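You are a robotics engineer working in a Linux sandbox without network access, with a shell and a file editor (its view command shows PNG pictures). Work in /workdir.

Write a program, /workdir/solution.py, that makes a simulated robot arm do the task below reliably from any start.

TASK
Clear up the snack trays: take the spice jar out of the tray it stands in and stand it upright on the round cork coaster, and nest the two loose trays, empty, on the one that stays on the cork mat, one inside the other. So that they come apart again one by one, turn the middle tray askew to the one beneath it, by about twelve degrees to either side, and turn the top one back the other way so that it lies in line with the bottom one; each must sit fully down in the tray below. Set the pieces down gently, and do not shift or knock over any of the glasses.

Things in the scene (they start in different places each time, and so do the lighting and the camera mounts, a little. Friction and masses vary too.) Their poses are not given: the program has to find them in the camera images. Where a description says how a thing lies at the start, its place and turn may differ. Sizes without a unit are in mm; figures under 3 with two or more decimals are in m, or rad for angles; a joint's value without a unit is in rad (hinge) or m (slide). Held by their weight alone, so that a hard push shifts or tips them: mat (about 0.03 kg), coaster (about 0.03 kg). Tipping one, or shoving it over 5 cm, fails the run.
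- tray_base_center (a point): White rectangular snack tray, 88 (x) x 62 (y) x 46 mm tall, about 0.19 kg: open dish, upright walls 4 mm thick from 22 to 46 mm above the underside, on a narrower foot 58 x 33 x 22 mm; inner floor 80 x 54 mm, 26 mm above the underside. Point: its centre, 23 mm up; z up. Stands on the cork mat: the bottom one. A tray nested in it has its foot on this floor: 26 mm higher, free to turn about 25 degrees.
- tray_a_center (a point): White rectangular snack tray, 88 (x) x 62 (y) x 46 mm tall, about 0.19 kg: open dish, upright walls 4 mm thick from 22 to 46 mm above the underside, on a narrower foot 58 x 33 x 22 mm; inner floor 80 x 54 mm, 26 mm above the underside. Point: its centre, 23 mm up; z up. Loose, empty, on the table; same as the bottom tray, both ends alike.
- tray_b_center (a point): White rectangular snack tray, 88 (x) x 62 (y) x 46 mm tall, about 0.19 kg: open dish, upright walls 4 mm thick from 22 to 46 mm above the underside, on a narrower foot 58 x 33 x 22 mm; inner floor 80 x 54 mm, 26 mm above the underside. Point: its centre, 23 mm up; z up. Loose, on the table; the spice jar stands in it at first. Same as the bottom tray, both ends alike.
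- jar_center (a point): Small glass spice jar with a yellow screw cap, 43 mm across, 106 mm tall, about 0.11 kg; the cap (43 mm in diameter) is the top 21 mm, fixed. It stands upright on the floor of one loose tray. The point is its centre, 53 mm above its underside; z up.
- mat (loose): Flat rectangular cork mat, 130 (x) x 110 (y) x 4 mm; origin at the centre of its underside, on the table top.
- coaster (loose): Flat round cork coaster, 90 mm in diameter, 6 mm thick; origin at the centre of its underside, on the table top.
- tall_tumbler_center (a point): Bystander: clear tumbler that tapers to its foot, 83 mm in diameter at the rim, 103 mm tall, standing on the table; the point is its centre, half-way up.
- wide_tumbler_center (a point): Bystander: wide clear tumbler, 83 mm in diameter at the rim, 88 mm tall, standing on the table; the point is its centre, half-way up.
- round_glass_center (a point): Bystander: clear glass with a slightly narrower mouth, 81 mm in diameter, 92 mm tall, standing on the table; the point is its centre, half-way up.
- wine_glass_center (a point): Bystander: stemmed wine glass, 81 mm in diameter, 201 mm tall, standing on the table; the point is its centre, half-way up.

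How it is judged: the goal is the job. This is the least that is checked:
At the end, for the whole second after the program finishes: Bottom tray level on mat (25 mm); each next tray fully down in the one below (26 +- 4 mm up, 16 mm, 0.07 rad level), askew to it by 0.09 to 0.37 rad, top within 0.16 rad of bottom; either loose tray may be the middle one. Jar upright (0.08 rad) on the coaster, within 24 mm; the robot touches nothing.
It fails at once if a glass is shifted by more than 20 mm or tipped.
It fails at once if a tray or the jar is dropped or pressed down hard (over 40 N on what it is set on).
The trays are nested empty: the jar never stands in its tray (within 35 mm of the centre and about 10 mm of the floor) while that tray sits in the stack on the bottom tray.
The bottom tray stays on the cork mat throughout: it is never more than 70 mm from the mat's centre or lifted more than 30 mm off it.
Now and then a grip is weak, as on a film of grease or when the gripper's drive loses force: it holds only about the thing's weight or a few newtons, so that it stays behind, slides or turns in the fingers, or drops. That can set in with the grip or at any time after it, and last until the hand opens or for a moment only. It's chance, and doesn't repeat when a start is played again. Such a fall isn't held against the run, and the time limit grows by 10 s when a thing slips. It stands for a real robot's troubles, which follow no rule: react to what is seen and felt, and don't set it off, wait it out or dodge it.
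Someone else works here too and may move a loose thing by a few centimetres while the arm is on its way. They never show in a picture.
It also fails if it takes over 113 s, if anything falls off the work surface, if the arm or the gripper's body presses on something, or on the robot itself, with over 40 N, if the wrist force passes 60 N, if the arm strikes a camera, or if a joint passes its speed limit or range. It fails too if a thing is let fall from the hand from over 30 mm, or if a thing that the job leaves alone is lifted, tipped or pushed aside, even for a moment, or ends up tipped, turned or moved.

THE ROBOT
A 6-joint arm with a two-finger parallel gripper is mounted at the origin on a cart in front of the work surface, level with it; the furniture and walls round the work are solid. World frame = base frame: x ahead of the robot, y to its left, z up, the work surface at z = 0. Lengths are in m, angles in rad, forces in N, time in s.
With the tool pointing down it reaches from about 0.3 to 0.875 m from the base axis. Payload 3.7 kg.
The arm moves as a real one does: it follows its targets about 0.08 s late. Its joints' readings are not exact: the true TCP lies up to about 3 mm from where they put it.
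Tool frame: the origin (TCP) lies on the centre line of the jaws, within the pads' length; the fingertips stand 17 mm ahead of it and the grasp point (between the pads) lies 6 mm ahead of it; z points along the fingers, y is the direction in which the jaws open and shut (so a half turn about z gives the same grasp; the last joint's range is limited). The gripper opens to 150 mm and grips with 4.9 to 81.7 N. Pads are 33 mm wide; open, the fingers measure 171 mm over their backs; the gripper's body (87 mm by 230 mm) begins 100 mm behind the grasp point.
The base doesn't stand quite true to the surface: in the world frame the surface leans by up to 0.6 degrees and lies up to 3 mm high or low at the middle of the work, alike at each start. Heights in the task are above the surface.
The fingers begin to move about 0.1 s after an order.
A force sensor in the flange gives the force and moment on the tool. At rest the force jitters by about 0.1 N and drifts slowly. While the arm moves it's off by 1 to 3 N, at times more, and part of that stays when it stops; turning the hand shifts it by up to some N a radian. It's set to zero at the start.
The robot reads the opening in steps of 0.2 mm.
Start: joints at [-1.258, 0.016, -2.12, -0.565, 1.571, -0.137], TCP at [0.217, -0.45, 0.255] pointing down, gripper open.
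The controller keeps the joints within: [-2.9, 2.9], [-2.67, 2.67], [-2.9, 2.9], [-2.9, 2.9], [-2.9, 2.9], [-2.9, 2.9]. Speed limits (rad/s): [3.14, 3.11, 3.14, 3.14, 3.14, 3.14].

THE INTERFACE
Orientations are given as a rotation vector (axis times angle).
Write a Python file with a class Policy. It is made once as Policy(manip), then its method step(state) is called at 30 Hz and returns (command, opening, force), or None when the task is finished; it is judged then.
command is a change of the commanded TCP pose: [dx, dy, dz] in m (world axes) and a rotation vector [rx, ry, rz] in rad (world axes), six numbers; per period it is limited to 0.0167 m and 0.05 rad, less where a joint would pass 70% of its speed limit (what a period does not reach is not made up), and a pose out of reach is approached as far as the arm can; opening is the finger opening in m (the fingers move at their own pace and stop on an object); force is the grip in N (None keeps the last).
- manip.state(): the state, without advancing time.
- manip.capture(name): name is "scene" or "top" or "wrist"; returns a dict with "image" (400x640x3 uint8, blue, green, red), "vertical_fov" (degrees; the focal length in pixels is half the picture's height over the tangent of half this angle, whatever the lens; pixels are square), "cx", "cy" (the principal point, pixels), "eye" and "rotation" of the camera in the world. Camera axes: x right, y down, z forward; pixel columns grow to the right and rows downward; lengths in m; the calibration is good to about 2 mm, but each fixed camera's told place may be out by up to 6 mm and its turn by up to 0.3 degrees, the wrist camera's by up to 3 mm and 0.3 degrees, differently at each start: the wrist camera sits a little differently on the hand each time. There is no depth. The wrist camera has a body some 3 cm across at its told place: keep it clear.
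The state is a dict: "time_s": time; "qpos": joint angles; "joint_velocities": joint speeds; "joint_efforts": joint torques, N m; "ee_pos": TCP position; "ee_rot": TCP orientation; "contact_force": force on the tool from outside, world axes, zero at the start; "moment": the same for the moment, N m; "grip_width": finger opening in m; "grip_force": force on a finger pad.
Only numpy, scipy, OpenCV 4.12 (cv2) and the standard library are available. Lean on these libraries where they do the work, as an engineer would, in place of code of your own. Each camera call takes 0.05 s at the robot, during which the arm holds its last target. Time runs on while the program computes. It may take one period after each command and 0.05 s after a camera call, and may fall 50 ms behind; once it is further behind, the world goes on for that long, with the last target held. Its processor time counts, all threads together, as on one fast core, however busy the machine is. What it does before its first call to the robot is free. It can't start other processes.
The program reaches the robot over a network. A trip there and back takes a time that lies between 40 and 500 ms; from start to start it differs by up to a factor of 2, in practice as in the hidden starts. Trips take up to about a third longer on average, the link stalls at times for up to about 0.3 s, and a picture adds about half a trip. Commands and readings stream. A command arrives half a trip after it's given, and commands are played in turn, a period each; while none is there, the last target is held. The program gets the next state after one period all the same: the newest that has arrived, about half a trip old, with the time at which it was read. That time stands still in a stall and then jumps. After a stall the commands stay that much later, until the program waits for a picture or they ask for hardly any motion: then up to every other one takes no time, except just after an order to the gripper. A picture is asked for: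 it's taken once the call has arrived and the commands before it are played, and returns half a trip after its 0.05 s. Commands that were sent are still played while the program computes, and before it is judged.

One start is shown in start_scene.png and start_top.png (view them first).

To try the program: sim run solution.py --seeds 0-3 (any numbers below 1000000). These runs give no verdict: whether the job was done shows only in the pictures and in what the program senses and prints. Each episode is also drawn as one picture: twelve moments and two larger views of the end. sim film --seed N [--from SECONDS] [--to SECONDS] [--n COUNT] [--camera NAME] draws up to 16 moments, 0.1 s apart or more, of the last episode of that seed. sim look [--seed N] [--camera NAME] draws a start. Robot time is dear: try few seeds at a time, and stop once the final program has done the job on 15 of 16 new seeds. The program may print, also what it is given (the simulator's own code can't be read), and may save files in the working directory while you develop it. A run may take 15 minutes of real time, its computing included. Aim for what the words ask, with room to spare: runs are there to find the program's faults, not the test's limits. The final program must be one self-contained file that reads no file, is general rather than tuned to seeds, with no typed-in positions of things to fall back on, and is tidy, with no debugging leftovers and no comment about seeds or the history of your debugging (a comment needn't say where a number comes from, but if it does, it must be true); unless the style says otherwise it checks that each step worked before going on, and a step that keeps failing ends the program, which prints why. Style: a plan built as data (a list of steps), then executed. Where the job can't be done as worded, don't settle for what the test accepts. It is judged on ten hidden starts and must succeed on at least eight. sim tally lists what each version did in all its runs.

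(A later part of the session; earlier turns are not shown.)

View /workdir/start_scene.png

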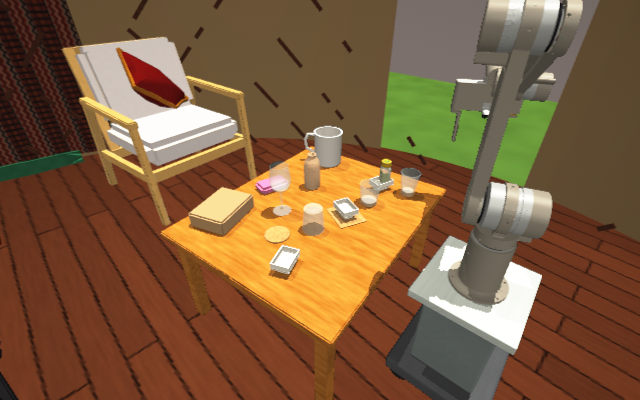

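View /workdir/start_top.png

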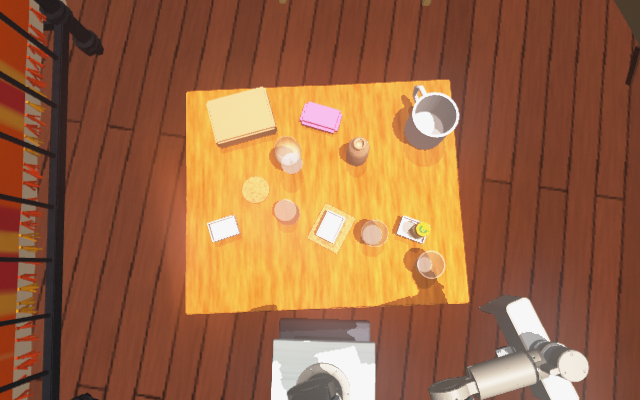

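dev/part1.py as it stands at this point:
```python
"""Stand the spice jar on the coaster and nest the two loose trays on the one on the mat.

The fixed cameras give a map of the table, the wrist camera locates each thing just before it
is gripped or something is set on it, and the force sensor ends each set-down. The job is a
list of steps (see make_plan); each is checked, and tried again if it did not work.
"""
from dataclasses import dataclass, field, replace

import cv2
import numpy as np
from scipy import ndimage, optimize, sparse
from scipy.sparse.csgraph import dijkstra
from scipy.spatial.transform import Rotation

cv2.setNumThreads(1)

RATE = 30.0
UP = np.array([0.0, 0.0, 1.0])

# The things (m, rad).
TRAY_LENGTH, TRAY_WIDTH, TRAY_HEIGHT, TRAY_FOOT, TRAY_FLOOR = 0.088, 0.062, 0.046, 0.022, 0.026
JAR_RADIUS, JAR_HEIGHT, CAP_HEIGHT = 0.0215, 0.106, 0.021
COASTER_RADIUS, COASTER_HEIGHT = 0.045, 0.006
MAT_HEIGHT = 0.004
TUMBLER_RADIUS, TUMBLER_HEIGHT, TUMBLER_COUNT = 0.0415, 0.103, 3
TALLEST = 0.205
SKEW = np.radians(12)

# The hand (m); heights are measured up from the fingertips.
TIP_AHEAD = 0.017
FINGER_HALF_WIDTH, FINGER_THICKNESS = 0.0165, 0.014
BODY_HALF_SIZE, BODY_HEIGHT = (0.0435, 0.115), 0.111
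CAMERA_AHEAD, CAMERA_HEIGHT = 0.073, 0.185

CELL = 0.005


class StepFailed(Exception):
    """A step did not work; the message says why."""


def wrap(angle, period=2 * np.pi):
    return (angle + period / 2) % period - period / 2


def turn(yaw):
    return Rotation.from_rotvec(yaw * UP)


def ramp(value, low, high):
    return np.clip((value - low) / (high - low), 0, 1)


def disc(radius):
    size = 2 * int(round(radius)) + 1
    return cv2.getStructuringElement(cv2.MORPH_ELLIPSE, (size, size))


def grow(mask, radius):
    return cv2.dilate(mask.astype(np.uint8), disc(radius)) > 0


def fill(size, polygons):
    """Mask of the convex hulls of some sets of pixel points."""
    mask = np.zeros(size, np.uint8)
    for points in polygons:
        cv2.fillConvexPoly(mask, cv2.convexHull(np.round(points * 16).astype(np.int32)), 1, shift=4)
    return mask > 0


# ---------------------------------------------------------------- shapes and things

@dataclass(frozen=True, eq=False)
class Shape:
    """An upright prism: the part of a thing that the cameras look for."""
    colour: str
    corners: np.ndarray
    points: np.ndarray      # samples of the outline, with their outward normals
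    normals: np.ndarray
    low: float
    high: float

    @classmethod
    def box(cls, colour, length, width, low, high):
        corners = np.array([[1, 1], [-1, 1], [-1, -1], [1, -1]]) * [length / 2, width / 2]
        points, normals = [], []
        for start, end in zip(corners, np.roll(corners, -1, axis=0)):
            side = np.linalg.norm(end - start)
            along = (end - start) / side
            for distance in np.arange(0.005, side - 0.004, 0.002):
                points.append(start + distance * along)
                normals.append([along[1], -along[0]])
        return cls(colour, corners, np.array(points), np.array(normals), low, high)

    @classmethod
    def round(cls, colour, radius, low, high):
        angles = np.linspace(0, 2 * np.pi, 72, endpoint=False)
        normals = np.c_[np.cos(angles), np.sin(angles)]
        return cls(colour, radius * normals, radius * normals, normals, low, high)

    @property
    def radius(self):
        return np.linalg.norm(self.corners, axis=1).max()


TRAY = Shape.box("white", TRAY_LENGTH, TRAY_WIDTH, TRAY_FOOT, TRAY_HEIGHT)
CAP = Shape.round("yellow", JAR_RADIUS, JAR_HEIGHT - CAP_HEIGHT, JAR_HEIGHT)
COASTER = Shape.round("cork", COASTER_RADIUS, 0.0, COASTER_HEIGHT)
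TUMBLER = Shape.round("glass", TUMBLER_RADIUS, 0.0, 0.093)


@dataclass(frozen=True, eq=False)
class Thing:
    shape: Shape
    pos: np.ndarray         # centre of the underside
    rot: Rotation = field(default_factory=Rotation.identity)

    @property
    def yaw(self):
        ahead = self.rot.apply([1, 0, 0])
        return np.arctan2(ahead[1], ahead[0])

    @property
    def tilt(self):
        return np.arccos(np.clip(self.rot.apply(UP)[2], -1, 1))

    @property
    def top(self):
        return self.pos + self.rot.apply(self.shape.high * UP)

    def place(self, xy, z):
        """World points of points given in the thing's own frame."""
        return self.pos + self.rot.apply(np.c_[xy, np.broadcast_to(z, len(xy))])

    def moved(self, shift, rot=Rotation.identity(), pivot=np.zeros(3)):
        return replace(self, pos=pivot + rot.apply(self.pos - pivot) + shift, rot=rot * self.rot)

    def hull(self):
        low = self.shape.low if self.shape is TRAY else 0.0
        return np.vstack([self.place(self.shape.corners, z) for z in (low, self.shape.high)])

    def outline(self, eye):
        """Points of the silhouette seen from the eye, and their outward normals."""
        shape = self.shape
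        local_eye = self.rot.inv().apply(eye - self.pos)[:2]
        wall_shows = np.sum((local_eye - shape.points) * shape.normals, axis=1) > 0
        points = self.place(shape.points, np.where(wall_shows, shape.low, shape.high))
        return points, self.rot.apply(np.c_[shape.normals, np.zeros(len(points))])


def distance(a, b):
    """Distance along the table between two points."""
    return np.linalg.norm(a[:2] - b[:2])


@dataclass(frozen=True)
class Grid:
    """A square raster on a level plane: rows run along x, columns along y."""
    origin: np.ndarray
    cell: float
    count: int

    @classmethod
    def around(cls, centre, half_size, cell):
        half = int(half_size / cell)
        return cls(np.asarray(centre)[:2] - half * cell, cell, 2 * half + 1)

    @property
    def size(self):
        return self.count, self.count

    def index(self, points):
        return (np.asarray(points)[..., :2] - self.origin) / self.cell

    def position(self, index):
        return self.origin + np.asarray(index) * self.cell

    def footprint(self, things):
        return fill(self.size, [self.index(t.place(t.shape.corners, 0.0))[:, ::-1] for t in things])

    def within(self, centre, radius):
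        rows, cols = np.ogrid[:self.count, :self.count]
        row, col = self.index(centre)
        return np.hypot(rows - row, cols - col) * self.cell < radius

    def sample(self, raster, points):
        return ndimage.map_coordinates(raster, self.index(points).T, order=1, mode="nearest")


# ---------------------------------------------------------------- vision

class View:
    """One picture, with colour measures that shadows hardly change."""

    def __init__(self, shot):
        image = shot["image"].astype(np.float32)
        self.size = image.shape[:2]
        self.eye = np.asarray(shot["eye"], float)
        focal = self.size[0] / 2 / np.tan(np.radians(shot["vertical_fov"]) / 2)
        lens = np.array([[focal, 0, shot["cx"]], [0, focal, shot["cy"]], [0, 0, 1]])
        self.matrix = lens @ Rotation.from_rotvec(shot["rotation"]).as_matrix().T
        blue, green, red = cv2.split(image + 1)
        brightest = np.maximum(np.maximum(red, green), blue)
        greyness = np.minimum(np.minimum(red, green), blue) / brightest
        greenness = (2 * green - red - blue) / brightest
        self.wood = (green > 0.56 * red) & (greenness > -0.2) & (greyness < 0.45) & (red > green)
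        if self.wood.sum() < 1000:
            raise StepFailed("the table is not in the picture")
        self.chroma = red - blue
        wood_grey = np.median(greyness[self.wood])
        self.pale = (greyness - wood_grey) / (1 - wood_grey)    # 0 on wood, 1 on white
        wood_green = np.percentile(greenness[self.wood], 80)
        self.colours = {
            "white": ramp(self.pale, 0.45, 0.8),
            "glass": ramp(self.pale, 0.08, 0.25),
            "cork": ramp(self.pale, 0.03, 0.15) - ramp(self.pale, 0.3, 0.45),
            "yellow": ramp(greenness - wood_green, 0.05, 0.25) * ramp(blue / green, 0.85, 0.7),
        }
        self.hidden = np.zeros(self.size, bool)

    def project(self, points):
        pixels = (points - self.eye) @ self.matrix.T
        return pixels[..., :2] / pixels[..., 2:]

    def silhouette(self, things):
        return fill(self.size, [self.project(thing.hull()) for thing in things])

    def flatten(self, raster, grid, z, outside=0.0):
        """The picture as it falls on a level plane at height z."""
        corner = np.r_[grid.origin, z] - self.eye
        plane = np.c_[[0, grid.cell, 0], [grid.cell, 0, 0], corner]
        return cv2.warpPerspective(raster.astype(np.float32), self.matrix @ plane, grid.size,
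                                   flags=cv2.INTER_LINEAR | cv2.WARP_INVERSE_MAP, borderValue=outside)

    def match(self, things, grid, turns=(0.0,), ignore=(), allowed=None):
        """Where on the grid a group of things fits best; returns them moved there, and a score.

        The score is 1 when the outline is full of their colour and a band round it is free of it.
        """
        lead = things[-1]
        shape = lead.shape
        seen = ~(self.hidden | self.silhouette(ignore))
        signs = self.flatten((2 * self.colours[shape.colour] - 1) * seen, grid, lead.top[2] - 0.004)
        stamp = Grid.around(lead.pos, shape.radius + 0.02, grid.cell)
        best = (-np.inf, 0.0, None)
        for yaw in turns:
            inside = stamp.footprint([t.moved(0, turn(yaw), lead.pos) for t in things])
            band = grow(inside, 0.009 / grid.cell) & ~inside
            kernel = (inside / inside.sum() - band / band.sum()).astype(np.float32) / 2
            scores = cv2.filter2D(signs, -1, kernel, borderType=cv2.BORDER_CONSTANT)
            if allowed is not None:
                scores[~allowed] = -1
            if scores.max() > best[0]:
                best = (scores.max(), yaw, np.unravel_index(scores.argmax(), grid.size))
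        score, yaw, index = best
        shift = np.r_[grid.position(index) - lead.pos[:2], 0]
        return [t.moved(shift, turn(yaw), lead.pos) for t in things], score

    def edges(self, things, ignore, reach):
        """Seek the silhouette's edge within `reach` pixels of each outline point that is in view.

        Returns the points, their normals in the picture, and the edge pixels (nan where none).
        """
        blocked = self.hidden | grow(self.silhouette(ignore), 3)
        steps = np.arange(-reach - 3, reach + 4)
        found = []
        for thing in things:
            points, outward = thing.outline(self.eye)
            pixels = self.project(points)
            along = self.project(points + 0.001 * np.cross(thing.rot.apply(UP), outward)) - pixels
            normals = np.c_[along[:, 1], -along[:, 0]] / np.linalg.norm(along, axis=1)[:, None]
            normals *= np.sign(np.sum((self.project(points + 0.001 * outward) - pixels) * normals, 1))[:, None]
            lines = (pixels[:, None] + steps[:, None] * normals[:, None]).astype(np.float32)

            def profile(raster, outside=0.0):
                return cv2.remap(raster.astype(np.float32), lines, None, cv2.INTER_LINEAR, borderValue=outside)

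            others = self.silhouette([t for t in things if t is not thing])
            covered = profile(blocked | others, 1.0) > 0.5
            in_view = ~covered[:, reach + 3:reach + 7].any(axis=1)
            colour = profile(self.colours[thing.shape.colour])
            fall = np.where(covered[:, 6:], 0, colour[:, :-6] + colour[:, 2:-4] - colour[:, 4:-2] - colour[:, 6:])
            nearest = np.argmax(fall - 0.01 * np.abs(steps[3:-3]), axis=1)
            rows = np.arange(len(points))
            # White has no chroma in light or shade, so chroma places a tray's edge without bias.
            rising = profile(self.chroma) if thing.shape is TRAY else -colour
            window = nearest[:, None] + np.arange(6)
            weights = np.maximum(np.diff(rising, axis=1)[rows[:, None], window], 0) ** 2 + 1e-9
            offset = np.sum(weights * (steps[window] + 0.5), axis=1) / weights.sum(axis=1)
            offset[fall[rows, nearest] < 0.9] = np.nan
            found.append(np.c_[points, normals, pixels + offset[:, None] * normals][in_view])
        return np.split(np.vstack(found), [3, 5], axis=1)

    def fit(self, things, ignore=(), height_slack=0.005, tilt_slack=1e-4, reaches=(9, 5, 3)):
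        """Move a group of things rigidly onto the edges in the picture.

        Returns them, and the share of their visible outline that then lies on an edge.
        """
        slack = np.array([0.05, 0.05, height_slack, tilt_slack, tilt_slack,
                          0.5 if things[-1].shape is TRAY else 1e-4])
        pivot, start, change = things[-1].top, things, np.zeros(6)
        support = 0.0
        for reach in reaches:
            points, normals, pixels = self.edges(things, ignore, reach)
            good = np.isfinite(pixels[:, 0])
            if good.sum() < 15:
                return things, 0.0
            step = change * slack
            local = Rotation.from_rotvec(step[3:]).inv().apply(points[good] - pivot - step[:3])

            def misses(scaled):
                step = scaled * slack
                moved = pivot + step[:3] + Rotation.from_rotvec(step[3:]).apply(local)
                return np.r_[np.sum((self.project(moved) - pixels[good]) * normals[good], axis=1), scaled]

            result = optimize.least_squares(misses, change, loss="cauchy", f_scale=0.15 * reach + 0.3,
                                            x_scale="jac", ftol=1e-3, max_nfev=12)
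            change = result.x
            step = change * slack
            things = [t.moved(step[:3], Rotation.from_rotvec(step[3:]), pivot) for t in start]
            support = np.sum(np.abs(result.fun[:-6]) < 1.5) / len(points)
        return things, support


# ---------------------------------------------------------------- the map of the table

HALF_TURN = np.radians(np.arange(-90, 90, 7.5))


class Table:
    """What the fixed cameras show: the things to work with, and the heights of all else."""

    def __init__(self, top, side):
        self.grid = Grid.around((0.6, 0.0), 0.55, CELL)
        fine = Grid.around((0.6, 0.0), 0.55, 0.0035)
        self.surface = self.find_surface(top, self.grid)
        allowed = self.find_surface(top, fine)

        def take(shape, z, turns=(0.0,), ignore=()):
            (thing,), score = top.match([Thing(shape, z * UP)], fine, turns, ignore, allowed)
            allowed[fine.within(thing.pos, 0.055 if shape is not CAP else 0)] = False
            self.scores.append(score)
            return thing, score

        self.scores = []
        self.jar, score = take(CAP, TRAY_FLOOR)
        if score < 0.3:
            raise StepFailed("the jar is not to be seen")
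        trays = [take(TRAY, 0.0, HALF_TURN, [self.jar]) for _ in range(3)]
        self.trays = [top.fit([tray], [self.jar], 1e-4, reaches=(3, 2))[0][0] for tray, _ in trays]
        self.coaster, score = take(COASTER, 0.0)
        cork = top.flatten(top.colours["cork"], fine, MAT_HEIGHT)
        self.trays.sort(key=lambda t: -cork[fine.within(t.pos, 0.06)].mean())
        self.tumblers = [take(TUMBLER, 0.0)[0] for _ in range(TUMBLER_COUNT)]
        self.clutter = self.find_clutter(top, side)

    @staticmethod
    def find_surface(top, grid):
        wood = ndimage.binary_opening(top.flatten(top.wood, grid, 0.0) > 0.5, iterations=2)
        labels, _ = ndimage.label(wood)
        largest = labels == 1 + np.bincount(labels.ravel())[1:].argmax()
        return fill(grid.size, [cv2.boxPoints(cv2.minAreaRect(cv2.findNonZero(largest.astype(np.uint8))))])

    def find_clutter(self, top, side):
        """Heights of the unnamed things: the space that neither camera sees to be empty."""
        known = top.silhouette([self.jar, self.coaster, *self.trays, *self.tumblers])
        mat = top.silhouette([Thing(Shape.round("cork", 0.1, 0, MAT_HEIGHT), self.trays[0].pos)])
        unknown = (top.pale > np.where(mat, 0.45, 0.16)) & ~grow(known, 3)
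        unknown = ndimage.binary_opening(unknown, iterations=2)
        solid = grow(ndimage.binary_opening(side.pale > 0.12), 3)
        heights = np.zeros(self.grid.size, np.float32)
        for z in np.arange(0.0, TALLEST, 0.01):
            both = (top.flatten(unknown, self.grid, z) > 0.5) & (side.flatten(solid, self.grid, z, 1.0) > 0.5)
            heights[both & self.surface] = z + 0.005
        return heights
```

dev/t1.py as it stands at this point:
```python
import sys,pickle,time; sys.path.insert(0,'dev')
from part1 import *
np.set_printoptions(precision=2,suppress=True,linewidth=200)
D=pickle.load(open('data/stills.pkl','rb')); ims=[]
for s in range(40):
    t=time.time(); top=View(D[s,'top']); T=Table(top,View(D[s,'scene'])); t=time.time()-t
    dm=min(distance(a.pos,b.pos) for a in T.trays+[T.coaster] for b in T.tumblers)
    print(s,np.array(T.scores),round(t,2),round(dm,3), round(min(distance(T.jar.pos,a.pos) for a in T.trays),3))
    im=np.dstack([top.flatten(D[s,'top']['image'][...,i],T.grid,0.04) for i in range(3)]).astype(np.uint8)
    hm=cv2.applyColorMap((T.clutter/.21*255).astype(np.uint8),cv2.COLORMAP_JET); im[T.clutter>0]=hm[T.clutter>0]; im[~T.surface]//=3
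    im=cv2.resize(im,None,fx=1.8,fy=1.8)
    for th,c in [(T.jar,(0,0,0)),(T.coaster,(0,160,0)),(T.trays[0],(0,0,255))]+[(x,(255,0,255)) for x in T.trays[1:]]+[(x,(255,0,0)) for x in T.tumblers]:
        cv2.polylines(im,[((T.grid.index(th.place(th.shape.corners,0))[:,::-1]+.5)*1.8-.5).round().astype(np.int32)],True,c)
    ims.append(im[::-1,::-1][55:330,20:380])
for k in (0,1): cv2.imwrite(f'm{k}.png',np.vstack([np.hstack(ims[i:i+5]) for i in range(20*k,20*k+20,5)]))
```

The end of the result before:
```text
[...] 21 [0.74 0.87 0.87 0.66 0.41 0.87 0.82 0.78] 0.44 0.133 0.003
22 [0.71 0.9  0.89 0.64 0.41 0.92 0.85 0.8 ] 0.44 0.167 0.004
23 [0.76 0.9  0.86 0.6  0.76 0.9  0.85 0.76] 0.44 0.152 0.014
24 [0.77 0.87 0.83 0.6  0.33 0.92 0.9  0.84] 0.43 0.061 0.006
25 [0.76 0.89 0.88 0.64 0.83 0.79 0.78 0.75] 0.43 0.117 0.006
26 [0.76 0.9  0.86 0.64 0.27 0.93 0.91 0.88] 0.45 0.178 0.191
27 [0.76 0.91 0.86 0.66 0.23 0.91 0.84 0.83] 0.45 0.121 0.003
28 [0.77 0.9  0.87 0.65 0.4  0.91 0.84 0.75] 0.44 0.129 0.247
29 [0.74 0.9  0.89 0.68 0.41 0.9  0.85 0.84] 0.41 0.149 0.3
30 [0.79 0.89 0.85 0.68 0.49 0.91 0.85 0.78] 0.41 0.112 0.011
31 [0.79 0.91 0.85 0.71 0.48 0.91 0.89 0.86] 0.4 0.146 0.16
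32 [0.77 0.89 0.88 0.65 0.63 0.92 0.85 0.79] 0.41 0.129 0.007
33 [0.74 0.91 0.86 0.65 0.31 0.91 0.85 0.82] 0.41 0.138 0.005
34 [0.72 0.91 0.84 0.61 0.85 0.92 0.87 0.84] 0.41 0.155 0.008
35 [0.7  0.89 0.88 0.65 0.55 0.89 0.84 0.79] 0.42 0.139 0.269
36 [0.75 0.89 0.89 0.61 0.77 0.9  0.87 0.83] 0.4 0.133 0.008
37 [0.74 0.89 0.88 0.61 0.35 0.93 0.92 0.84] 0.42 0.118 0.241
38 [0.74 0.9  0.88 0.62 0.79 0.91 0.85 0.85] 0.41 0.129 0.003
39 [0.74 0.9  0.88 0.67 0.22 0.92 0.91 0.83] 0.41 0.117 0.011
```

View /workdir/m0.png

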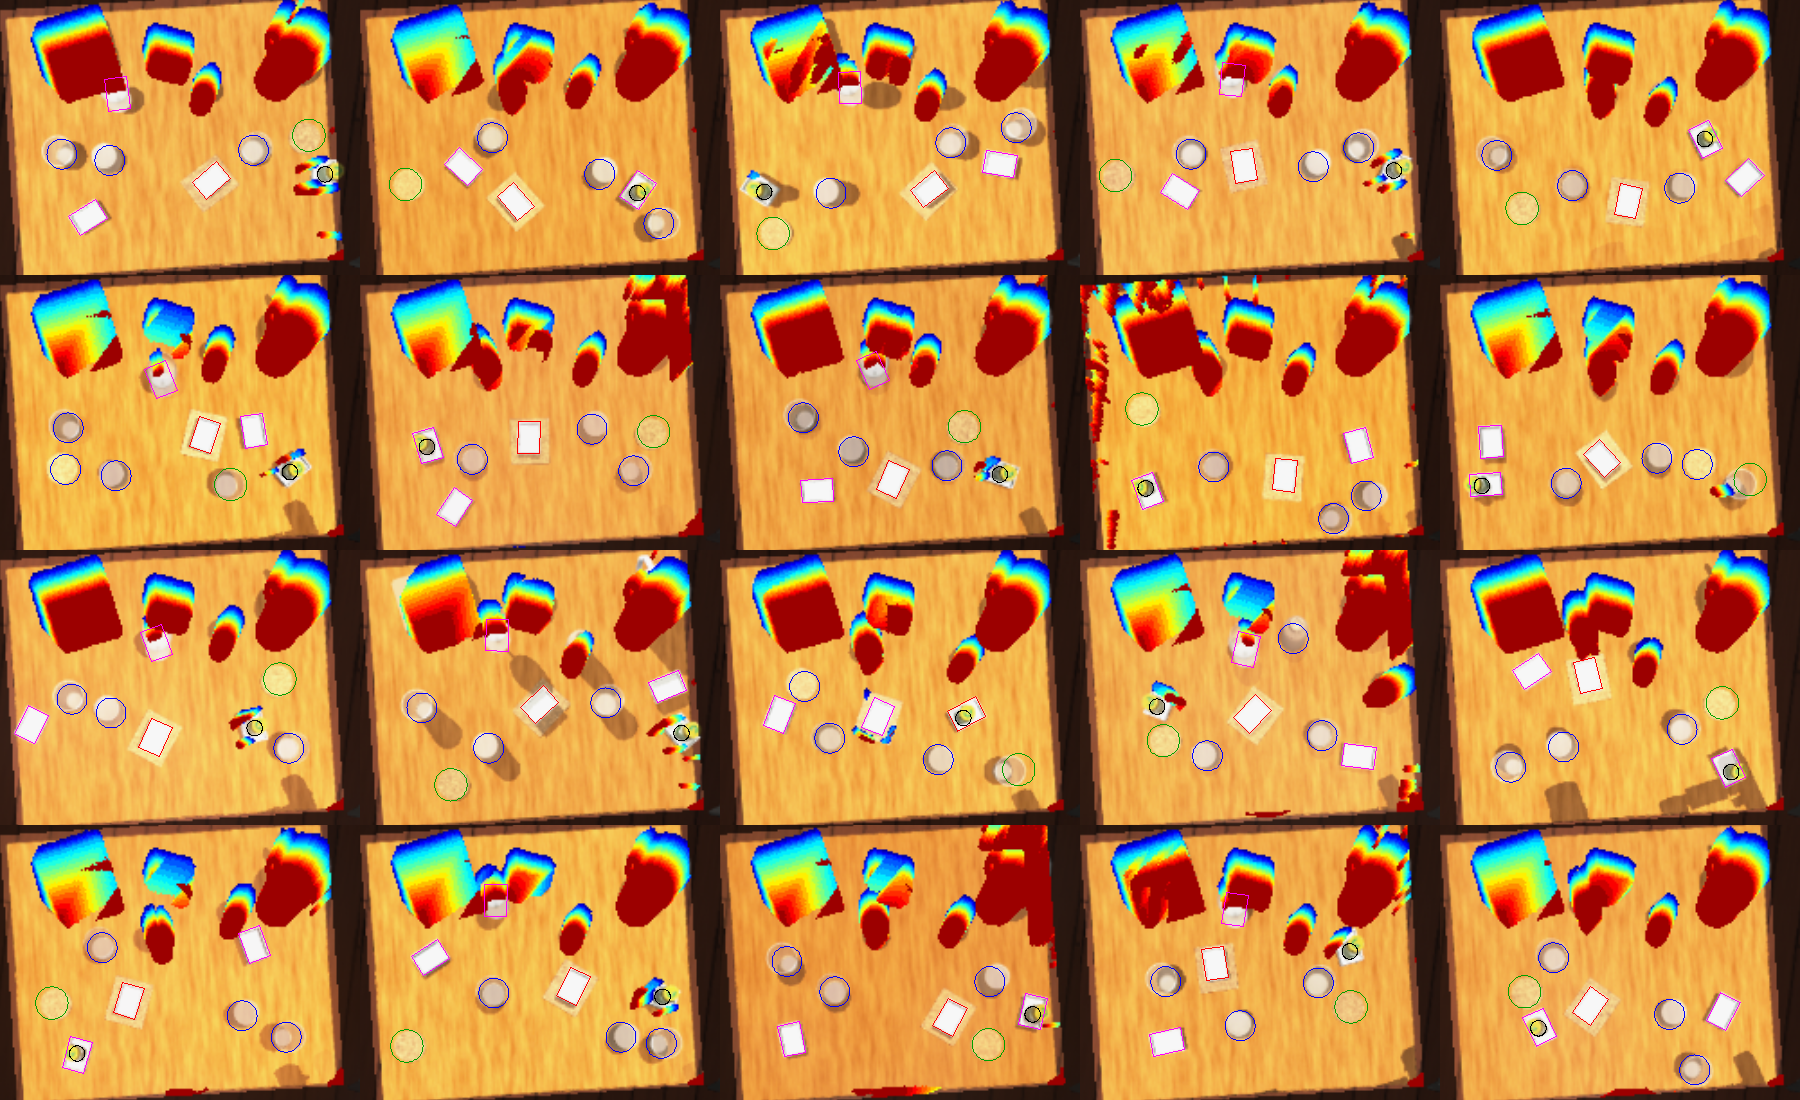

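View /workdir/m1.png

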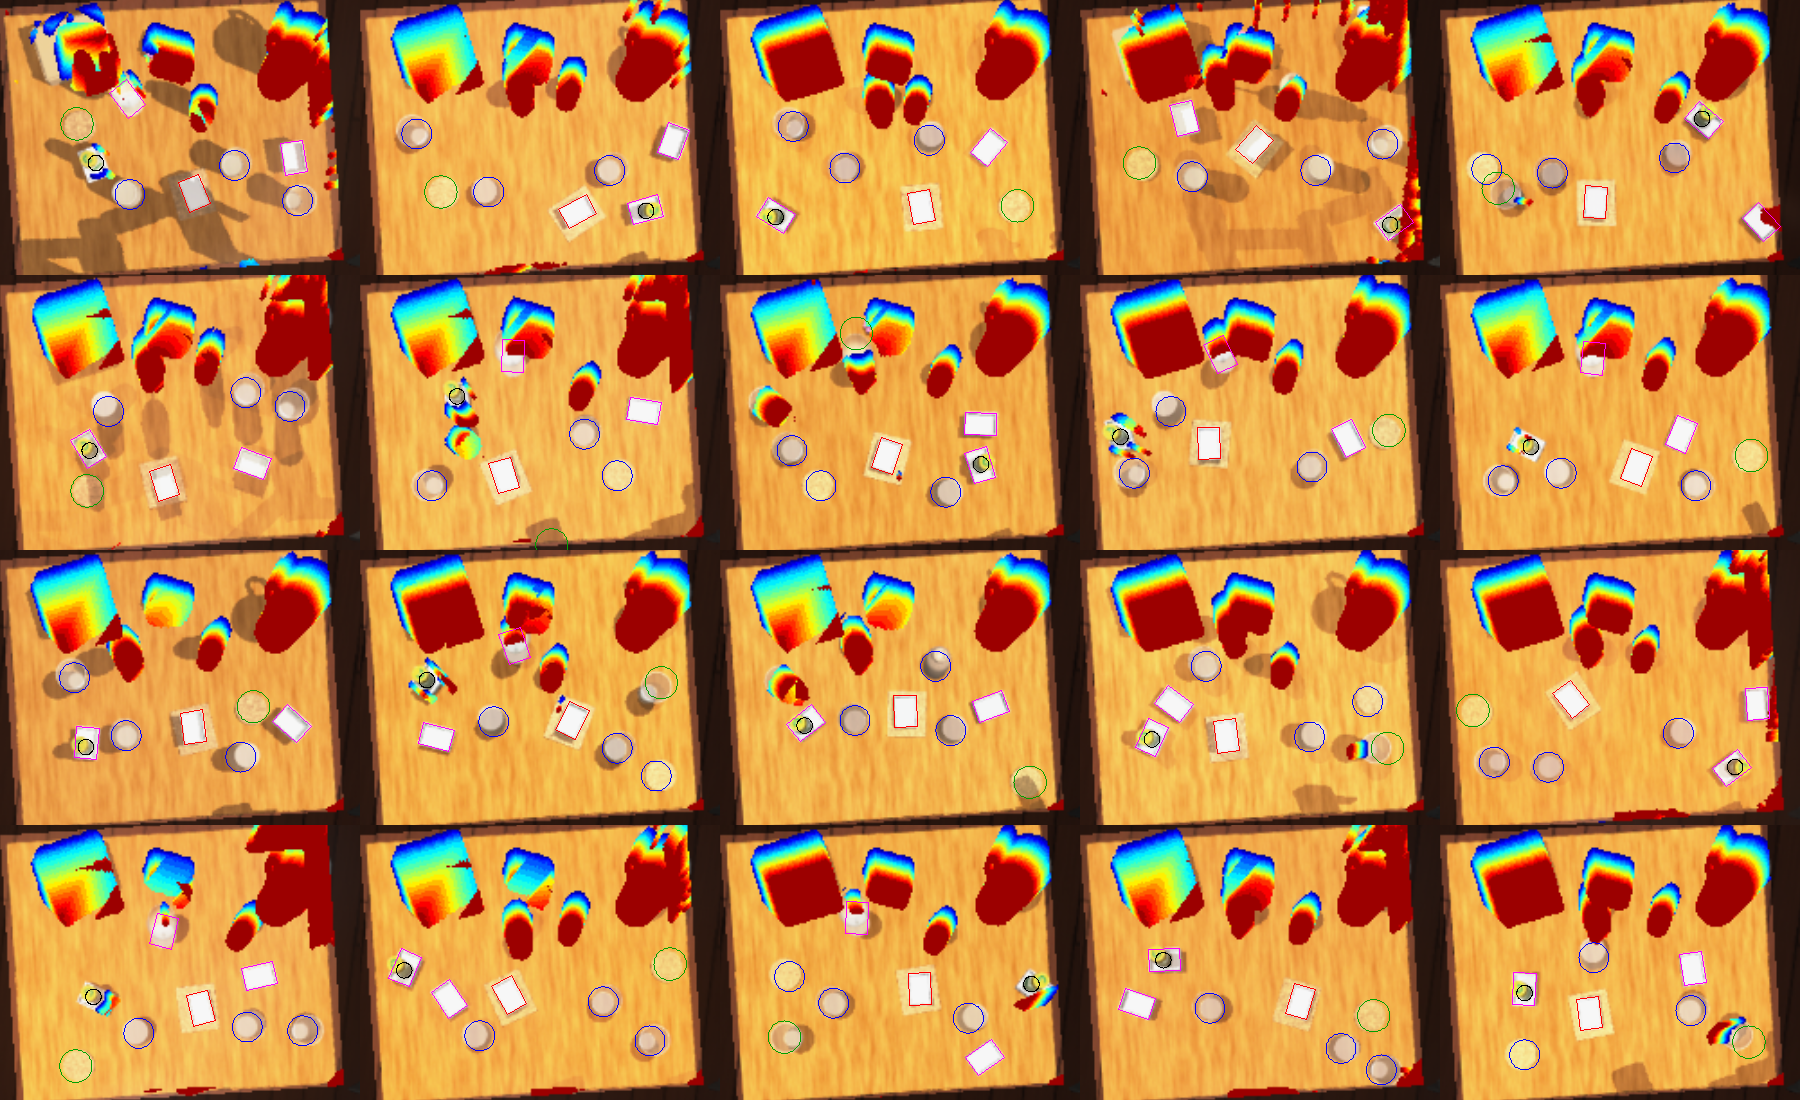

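```bash
cd /workdir; python3 - <<'E'
s=open('dev/part1.py').read()
i=s.index('class Table:')
s=s[:i]+'''class Table:
    """What the top camera shows: the things to work with, and the heights of all else."""

    def __init__(self, top):
        self.grid = Grid.around(WORK_CENTRE, WORK_HALF_SIZE, CELL)
        fine = Grid.around(WORK_CENTRE, WORK_HALF_SIZE, 0.0035)
        on_table = top.table_top()
        self.surface = top.flatten(on_table, self.grid, 0.0) > 0.5
        free = top.flatten(on_table, fine, 0.0) > 0.5
        self.scores = []

        def take(name, shape, z=0.0, turns=(0.0,), ignore=(), near=True):
            (thing,), score = top.match([Thing(shape, z * UP)], fine, turns, ignore, free & near)
            self.scores.append(score)
            if score < 0.4:
                raise StepFailed(f"the top camera does not show {name}")
            if shape is not CAP:
                free[fine.within(thing.pos, 0.06)] = False
            if shape is TRAY:
                (thing,), _ = top.fit([thing], ignore, height_slack=1e-4, reaches=(3, 2))
            return thing

        self.jar = take("the jar", CAP, TRAY_FLOOR)
        jar_tray = take("the jar's tray", TRAY, 0.0, HALF_TURN, [self.jar], fine.within(self.jar.pos, 0.035))
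        others = [take("three trays", TRAY, 0.0, HALF_TURN) for _ in range(2)]
        cork = top.flatten(top.colours["cork"], fine, MAT_HEIGHT)
        empty, bottom = sorted(others, key=lambda tray: cork[fine.within(tray.pos, 0.06)].mean())
        self.trays = [bottom.moved(MAT_HEIGHT * UP), empty, jar_tray]

        # From above the coaster is as round as a tumbler, but it has no pale foot or rim.
        top.hidden = ~on_table
        pale = top.flatten(top.pale, fine, TUMBLER.high)
        rounds = [take("the tumblers and the coaster", TUMBLER, ignore=self.trays) for _ in range(TUMBLER_COUNT + 1)]
        flat, *self.tumblers = sorted(rounds, key=lambda t: np.percentile(pale[fine.within(t.pos, 0.036)], 85))
        self.pp=[np.percentile(pale[fine.within(t.pos, 0.036)], 85) for t in [flat]+self.tumblers]
        self.scores.append(top.match([Thing(TUMBLER, 0 * UP)], fine, (0,), self.trays, free)[1])
        free[:] = True
        self.coaster = take("the coaster", COASTER, ignore=self.tumblers, near=fine.within(flat.pos, 0.05))
        self.clutter = self.find_clutter(top, on_table)

    def find_clutter(self, top, on_table):
        """Heights of the unnamed things, taken as the tallest columns that their outlines hide."""
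        known = top.silhouette([self.jar, self.coaster, *self.trays, *self.tumblers])
        mat = top.silhouette([Thing(MAT_REACH, self.trays[0].pos)])
        unknown = (top.pale > np.where(mat, 0.5, 0.2)) & on_table & ~grow(known, 3)
        unknown = grow(ndimage.binary_opening(unknown, disc(3)), 2)
        heights = np.zeros(self.grid.size, np.float32)
        standing = self.surface.copy()
        for z in np.arange(0.0, TALLEST, 0.01):
            standing &= top.flatten(unknown | (~on_table & (z > 0)), self.grid, z) > 0.5
            heights[standing] = z + 0.005
        return heights
'''
s=s.replace('CELL = 0.005','WORK_CENTRE, WORK_HALF_SIZE, CELL = (0.6, 0.0), 0.55, 0.005      # the maps cover the arm\'s reach')
s=s.replace('''0.0, 0.093)
''','''0.0, 0.093)
MAT_REACH = Shape.round("cork", 0.1, 0.0, MAT_HEIGHT)
''')
s=s.replace('(green > 0.56 * red) & (greenness > -0.2) & (greyness < 0.45) & (red > green)','(green - blue > 0.22 * red) & (green < 0.9 * red) & (green > 0.55 * red)')
s=s.replace('ramp(self.pale, 0.08, 0.25)','ramp(self.pale, 0.05, 0.15)').replace('ramp(self.pale, 0.3, 0.45)','ramp(self.pale, 0.45, 0.6)')
s=s.replace('''    def match(self''','''    def table_top(self):
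        """Mask of the table: the hull of the largest stretch of wood."""
        labels, _ = ndimage.label(ndimage.binary_opening(self.wood, disc(4)))
        rows, cols = np.nonzero(labels == 1 + np.bincount(labels.ravel())[1:].argmax())
        return fill(self.size, [np.c_[cols, rows]])

    def match(self''')
s=s.replace('''        signs = self.flatten((2 * self.colours[shape.colour] - 1) * seen, grid, lead.top[2] - 0.004)
''','''        signs = self.flatten((2 * self.colours[shape.colour] - 1) * seen, grid, lead.top[2] - 0.004)
        seen = self.flatten(seen, grid, lead.top[2] - 0.004)
''').replace('''borderType=cv2.BORDER_CONSTANT)
''','''borderType=cv2.BORDER_CONSTANT)
            scores /= np.maximum(cv2.filter2D(seen, -1, np.abs(kernel), borderType=cv2.BORDER_CONSTANT), 0.7)
''')
open('dev/part1.py','w').write(s)
t=open('dev/t1.py').read().replace(",View(D[s,'scene'])","").replace("round(t,2)","np.array(T.pp),round(t,2)")
open('dev/t1.py','w').write(t)
E
python3 dev/t1.py
```

View /workdir/m0.png

View /workdir/m1.png

```text
0 [0.75 0.84 0.9  0.9  0.91 0.85 0.82 0.75 0.7  0.89] [0.38 0.8  0.81 0.84] 0.89 0.144 0.005
1 [0.77 0.84 0.9  0.87 0.91 0.85 0.84 0.79 0.65 0.88] [0.38 0.73 0.74 0.76] 0.89 0.109 0.009
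2 [0.71 0.83 0.9  0.89 0.9  0.88 0.84 0.72 0.71 0.89] [0.41 0.78 0.8  0.8 ] 0.89 0.11 0.016
3 [0.77 0.87 0.89 0.88 0.9  0.88 0.85 0.77 0.72 0.87] [0.38 0.83 0.87 0.87] 0.88 0.108 0.004
4 [0.73 0.86 0.88 0.88 0.92 0.92 0.85 0.77 0.74 0.88] [0.4  0.67 0.67 0.67] 0.88 0.146 0.002
5 [0.69 0.86 0.89 0.84 0.9  0.9  0.84 0.83 0.65 0.74] [0.51 0.69 0.7  0.7 ] 0.86 0.111 0.013
6 [0.77 0.88 0.9  0.89 0.91 0.91 0.88 0.86 0.64 0.91] [0.32 0.57 0.58 0.58] 0.87 0.122 0.005
7 [0.78 0.85 0.93 0.9  0.9  0.9  0.86 0.82 0.7  0.92] [0.38 0.75 0.75 0.75] 0.87 0.118 0.004
8 [0.73 0.89 0.9  0.88 0.89 0.88 0.88 0.78 0.69 0.85] [0.43 0.71 0.72 0.72] 0.86 0.142 0.009
9 [0.76 0.86 0.87 0.84 0.92 0.89 0.85 0.79 0.64 0.83] [0.46 0.68 0.68 0.68] 0.89 0.111 0.012
10 [0.71 0.87 0.87 0.86 0.91 0.84 0.8  0.78 0.66 0.89] [0.44 0.75 0.8  0.84] 0.88 0.116 0.007
11 [0.75 0.81 0.88 0.85 0.9  0.86 0.82 0.76 0.7  0.89] [0.36 0.78 0.8  0.8 ] 0.89 0.146 0.003
12 [0.72 0.86 0.88 0.81 0.9  0.88 0.85 0.81 0.7  0.7 ] [0.51 0.7  0.7  0.7 ] 0.89 0.147 0.014
13 [0.76 0.86 0.9  0.87 0.91 0.88 0.85 0.7  0.69 0.91] [0.39 0.58 0.78 0.78] 0.9 0.118 0.016
14 [0.64 0.89 0.86 0.83 0.89 0.87 0.86 0.86 0.76 0.86] [0.44 0.79 0.83 0.83] 0.91 0.134 0.013
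15 [0.7  0.88 0.89 0.87 0.92 0.87 0.85 0.8  0.64 0.91] [0.38 0.57 0.58 0.58] 0.91 0.168 0.004
16 [0.74 0.87 0.88 0.85 0.91 0.89 0.85 0.79 0.71 0.88] [0.42 0.72 0.72 0.72] 0.89 0.132 0.005
17 [0.74 0.82 0.91 0.87 0.91 0.89 0.78 0.74 0.67 0.89] [0.35 0.67 0.68 0.69] 0.89 0.145 0.008
18 [0.76 0.86 0.89 0.89 0.9  0.86 0.84 0.81 0.72 0.9 ] [0.35 0.77 0.78 0.83] 0.89 0.113 0.013
19 [0.72 0.88 0.89 0.88 0.89 0.89 0.85 0.79 0.7  0.88] [0.39 0.73 0.75 0.76] 0.87 0.124 0.004
20 [0.75 0.84 0.91 0.88 0.9  0.89 0.87 0.81 0.72 0.93] [0.33 0.74 0.75 0.75] 0.89 0.132 0.006
21 [0.74 0.88 0.87 0.87 0.93 0.84 0.84 0.77 0.66 0.89] [0.43 0.67 0.68 0.72] 0.89 0.133 0.003
22 [0.71 0.87 0.9  0.89 0.93 0.92 0.84 0.78 0.76 0.87] [0.44 0.59 0.71 0.71] 0.87 0.167 0.004
23 [0.76 0.85 0.9  0.86 0.91 0.89 0.85 0.74 0.71 0.9 ] [0.34 0.7  0.71 0.72] 0.87 0.152 0.014
24 [0.77 0.84 0.87 0.83 0.91 0.88 0.84 0.84 0.68 0.67] [0.51 0.66 0.68 0.69] 0.86 0.119 0.006
25 [0.76 0.83 0.89 0.88 0.91 0.77 0.74 0.71 0.64 0.91] [0.33 0.74 0.78 0.78] 0.87 0.119 0.006
26 [0.76 0.89 0.9  0.86 0.93 0.89 0.86 0.84 0.76 0.85] [0.46 0.71 0.71 0.72] 0.92 0.123 0.008
27 [0.76 0.88 0.91 0.86 0.91 0.85 0.8  0.74 0.67 0.86] [0.47 0.72 0.72 0.72] 0.92 0.118 0.003
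28 [0.77 0.88 0.9  0.87 0.93 0.9  0.81 0.72 0.65 0.87] [0.42 0.71 0.72 0.72] 0.91 0.115 0.006
29 [0.73 0.84 0.9  0.89 0.91 0.88 0.85 0.82 0.69 0.9 ] [0.42 0.78 0.79 0.79] 0.92 0.118 0.014
30 [0.79 0.9  0.89 0.85 0.92 0.9  0.85 0.75 0.66 0.89] [0.4  0.74 0.75 0.76] 0.93 0.115 0.011
31 [0.79 0.82 0.91 0.85 0.91 0.87 0.86 0.76 0.75 0.77] [0.49 0.57 0.77 0.78] 0.93 0.146 0.007
32 [0.77 0.87 0.89 0.88 0.89 0.89 0.85 0.78 0.76 0.89] [0.4  0.64 0.66 0.66] 0.9 0.131 0.007
33 [0.74 0.88 0.91 0.86 0.87 0.85 0.84 0.79 0.77 0.79] [0.47 0.67 0.68 0.68] 0.91 0.144 0.005
34 [0.72 0.85 0.91 0.84 0.93 0.92 0.86 0.86 0.75 0.92] [0.33 0.63 0.64 0.64] 0.89 0.155 0.008
35 [0.7  0.8  0.89 0.88 0.94 0.84 0.82 0.81 0.7  0.92] [0.39 0.7  0.71 0.71] 0.9 0.138 0.008
36 [0.76 0.87 0.89 0.89 0.91 0.89 0.85 0.85 0.66 0.9 ] [0.34 0.64 0.65 0.66] 0.89 0.133 0.008
37 [0.74 0.83 0.89 0.88 0.92 0.92 0.87 0.84 0.76 0.88] [0.42 0.66 0.66 0.66] 0.9 0.118 0.015
38 [0.74 0.87 0.9  0.88 0.93 0.93 0.86 0.84 0.71 0.89] [0.34 0.63 0.64 0.64] 0.89 0.129 0.003
39 [0.74 0.89 0.9  0.88 0.9  0.88 0.82 0.82 0.68 0.81] [0.48 0.69 0.7  0.7 ] 0.9 0.117 0.011
```

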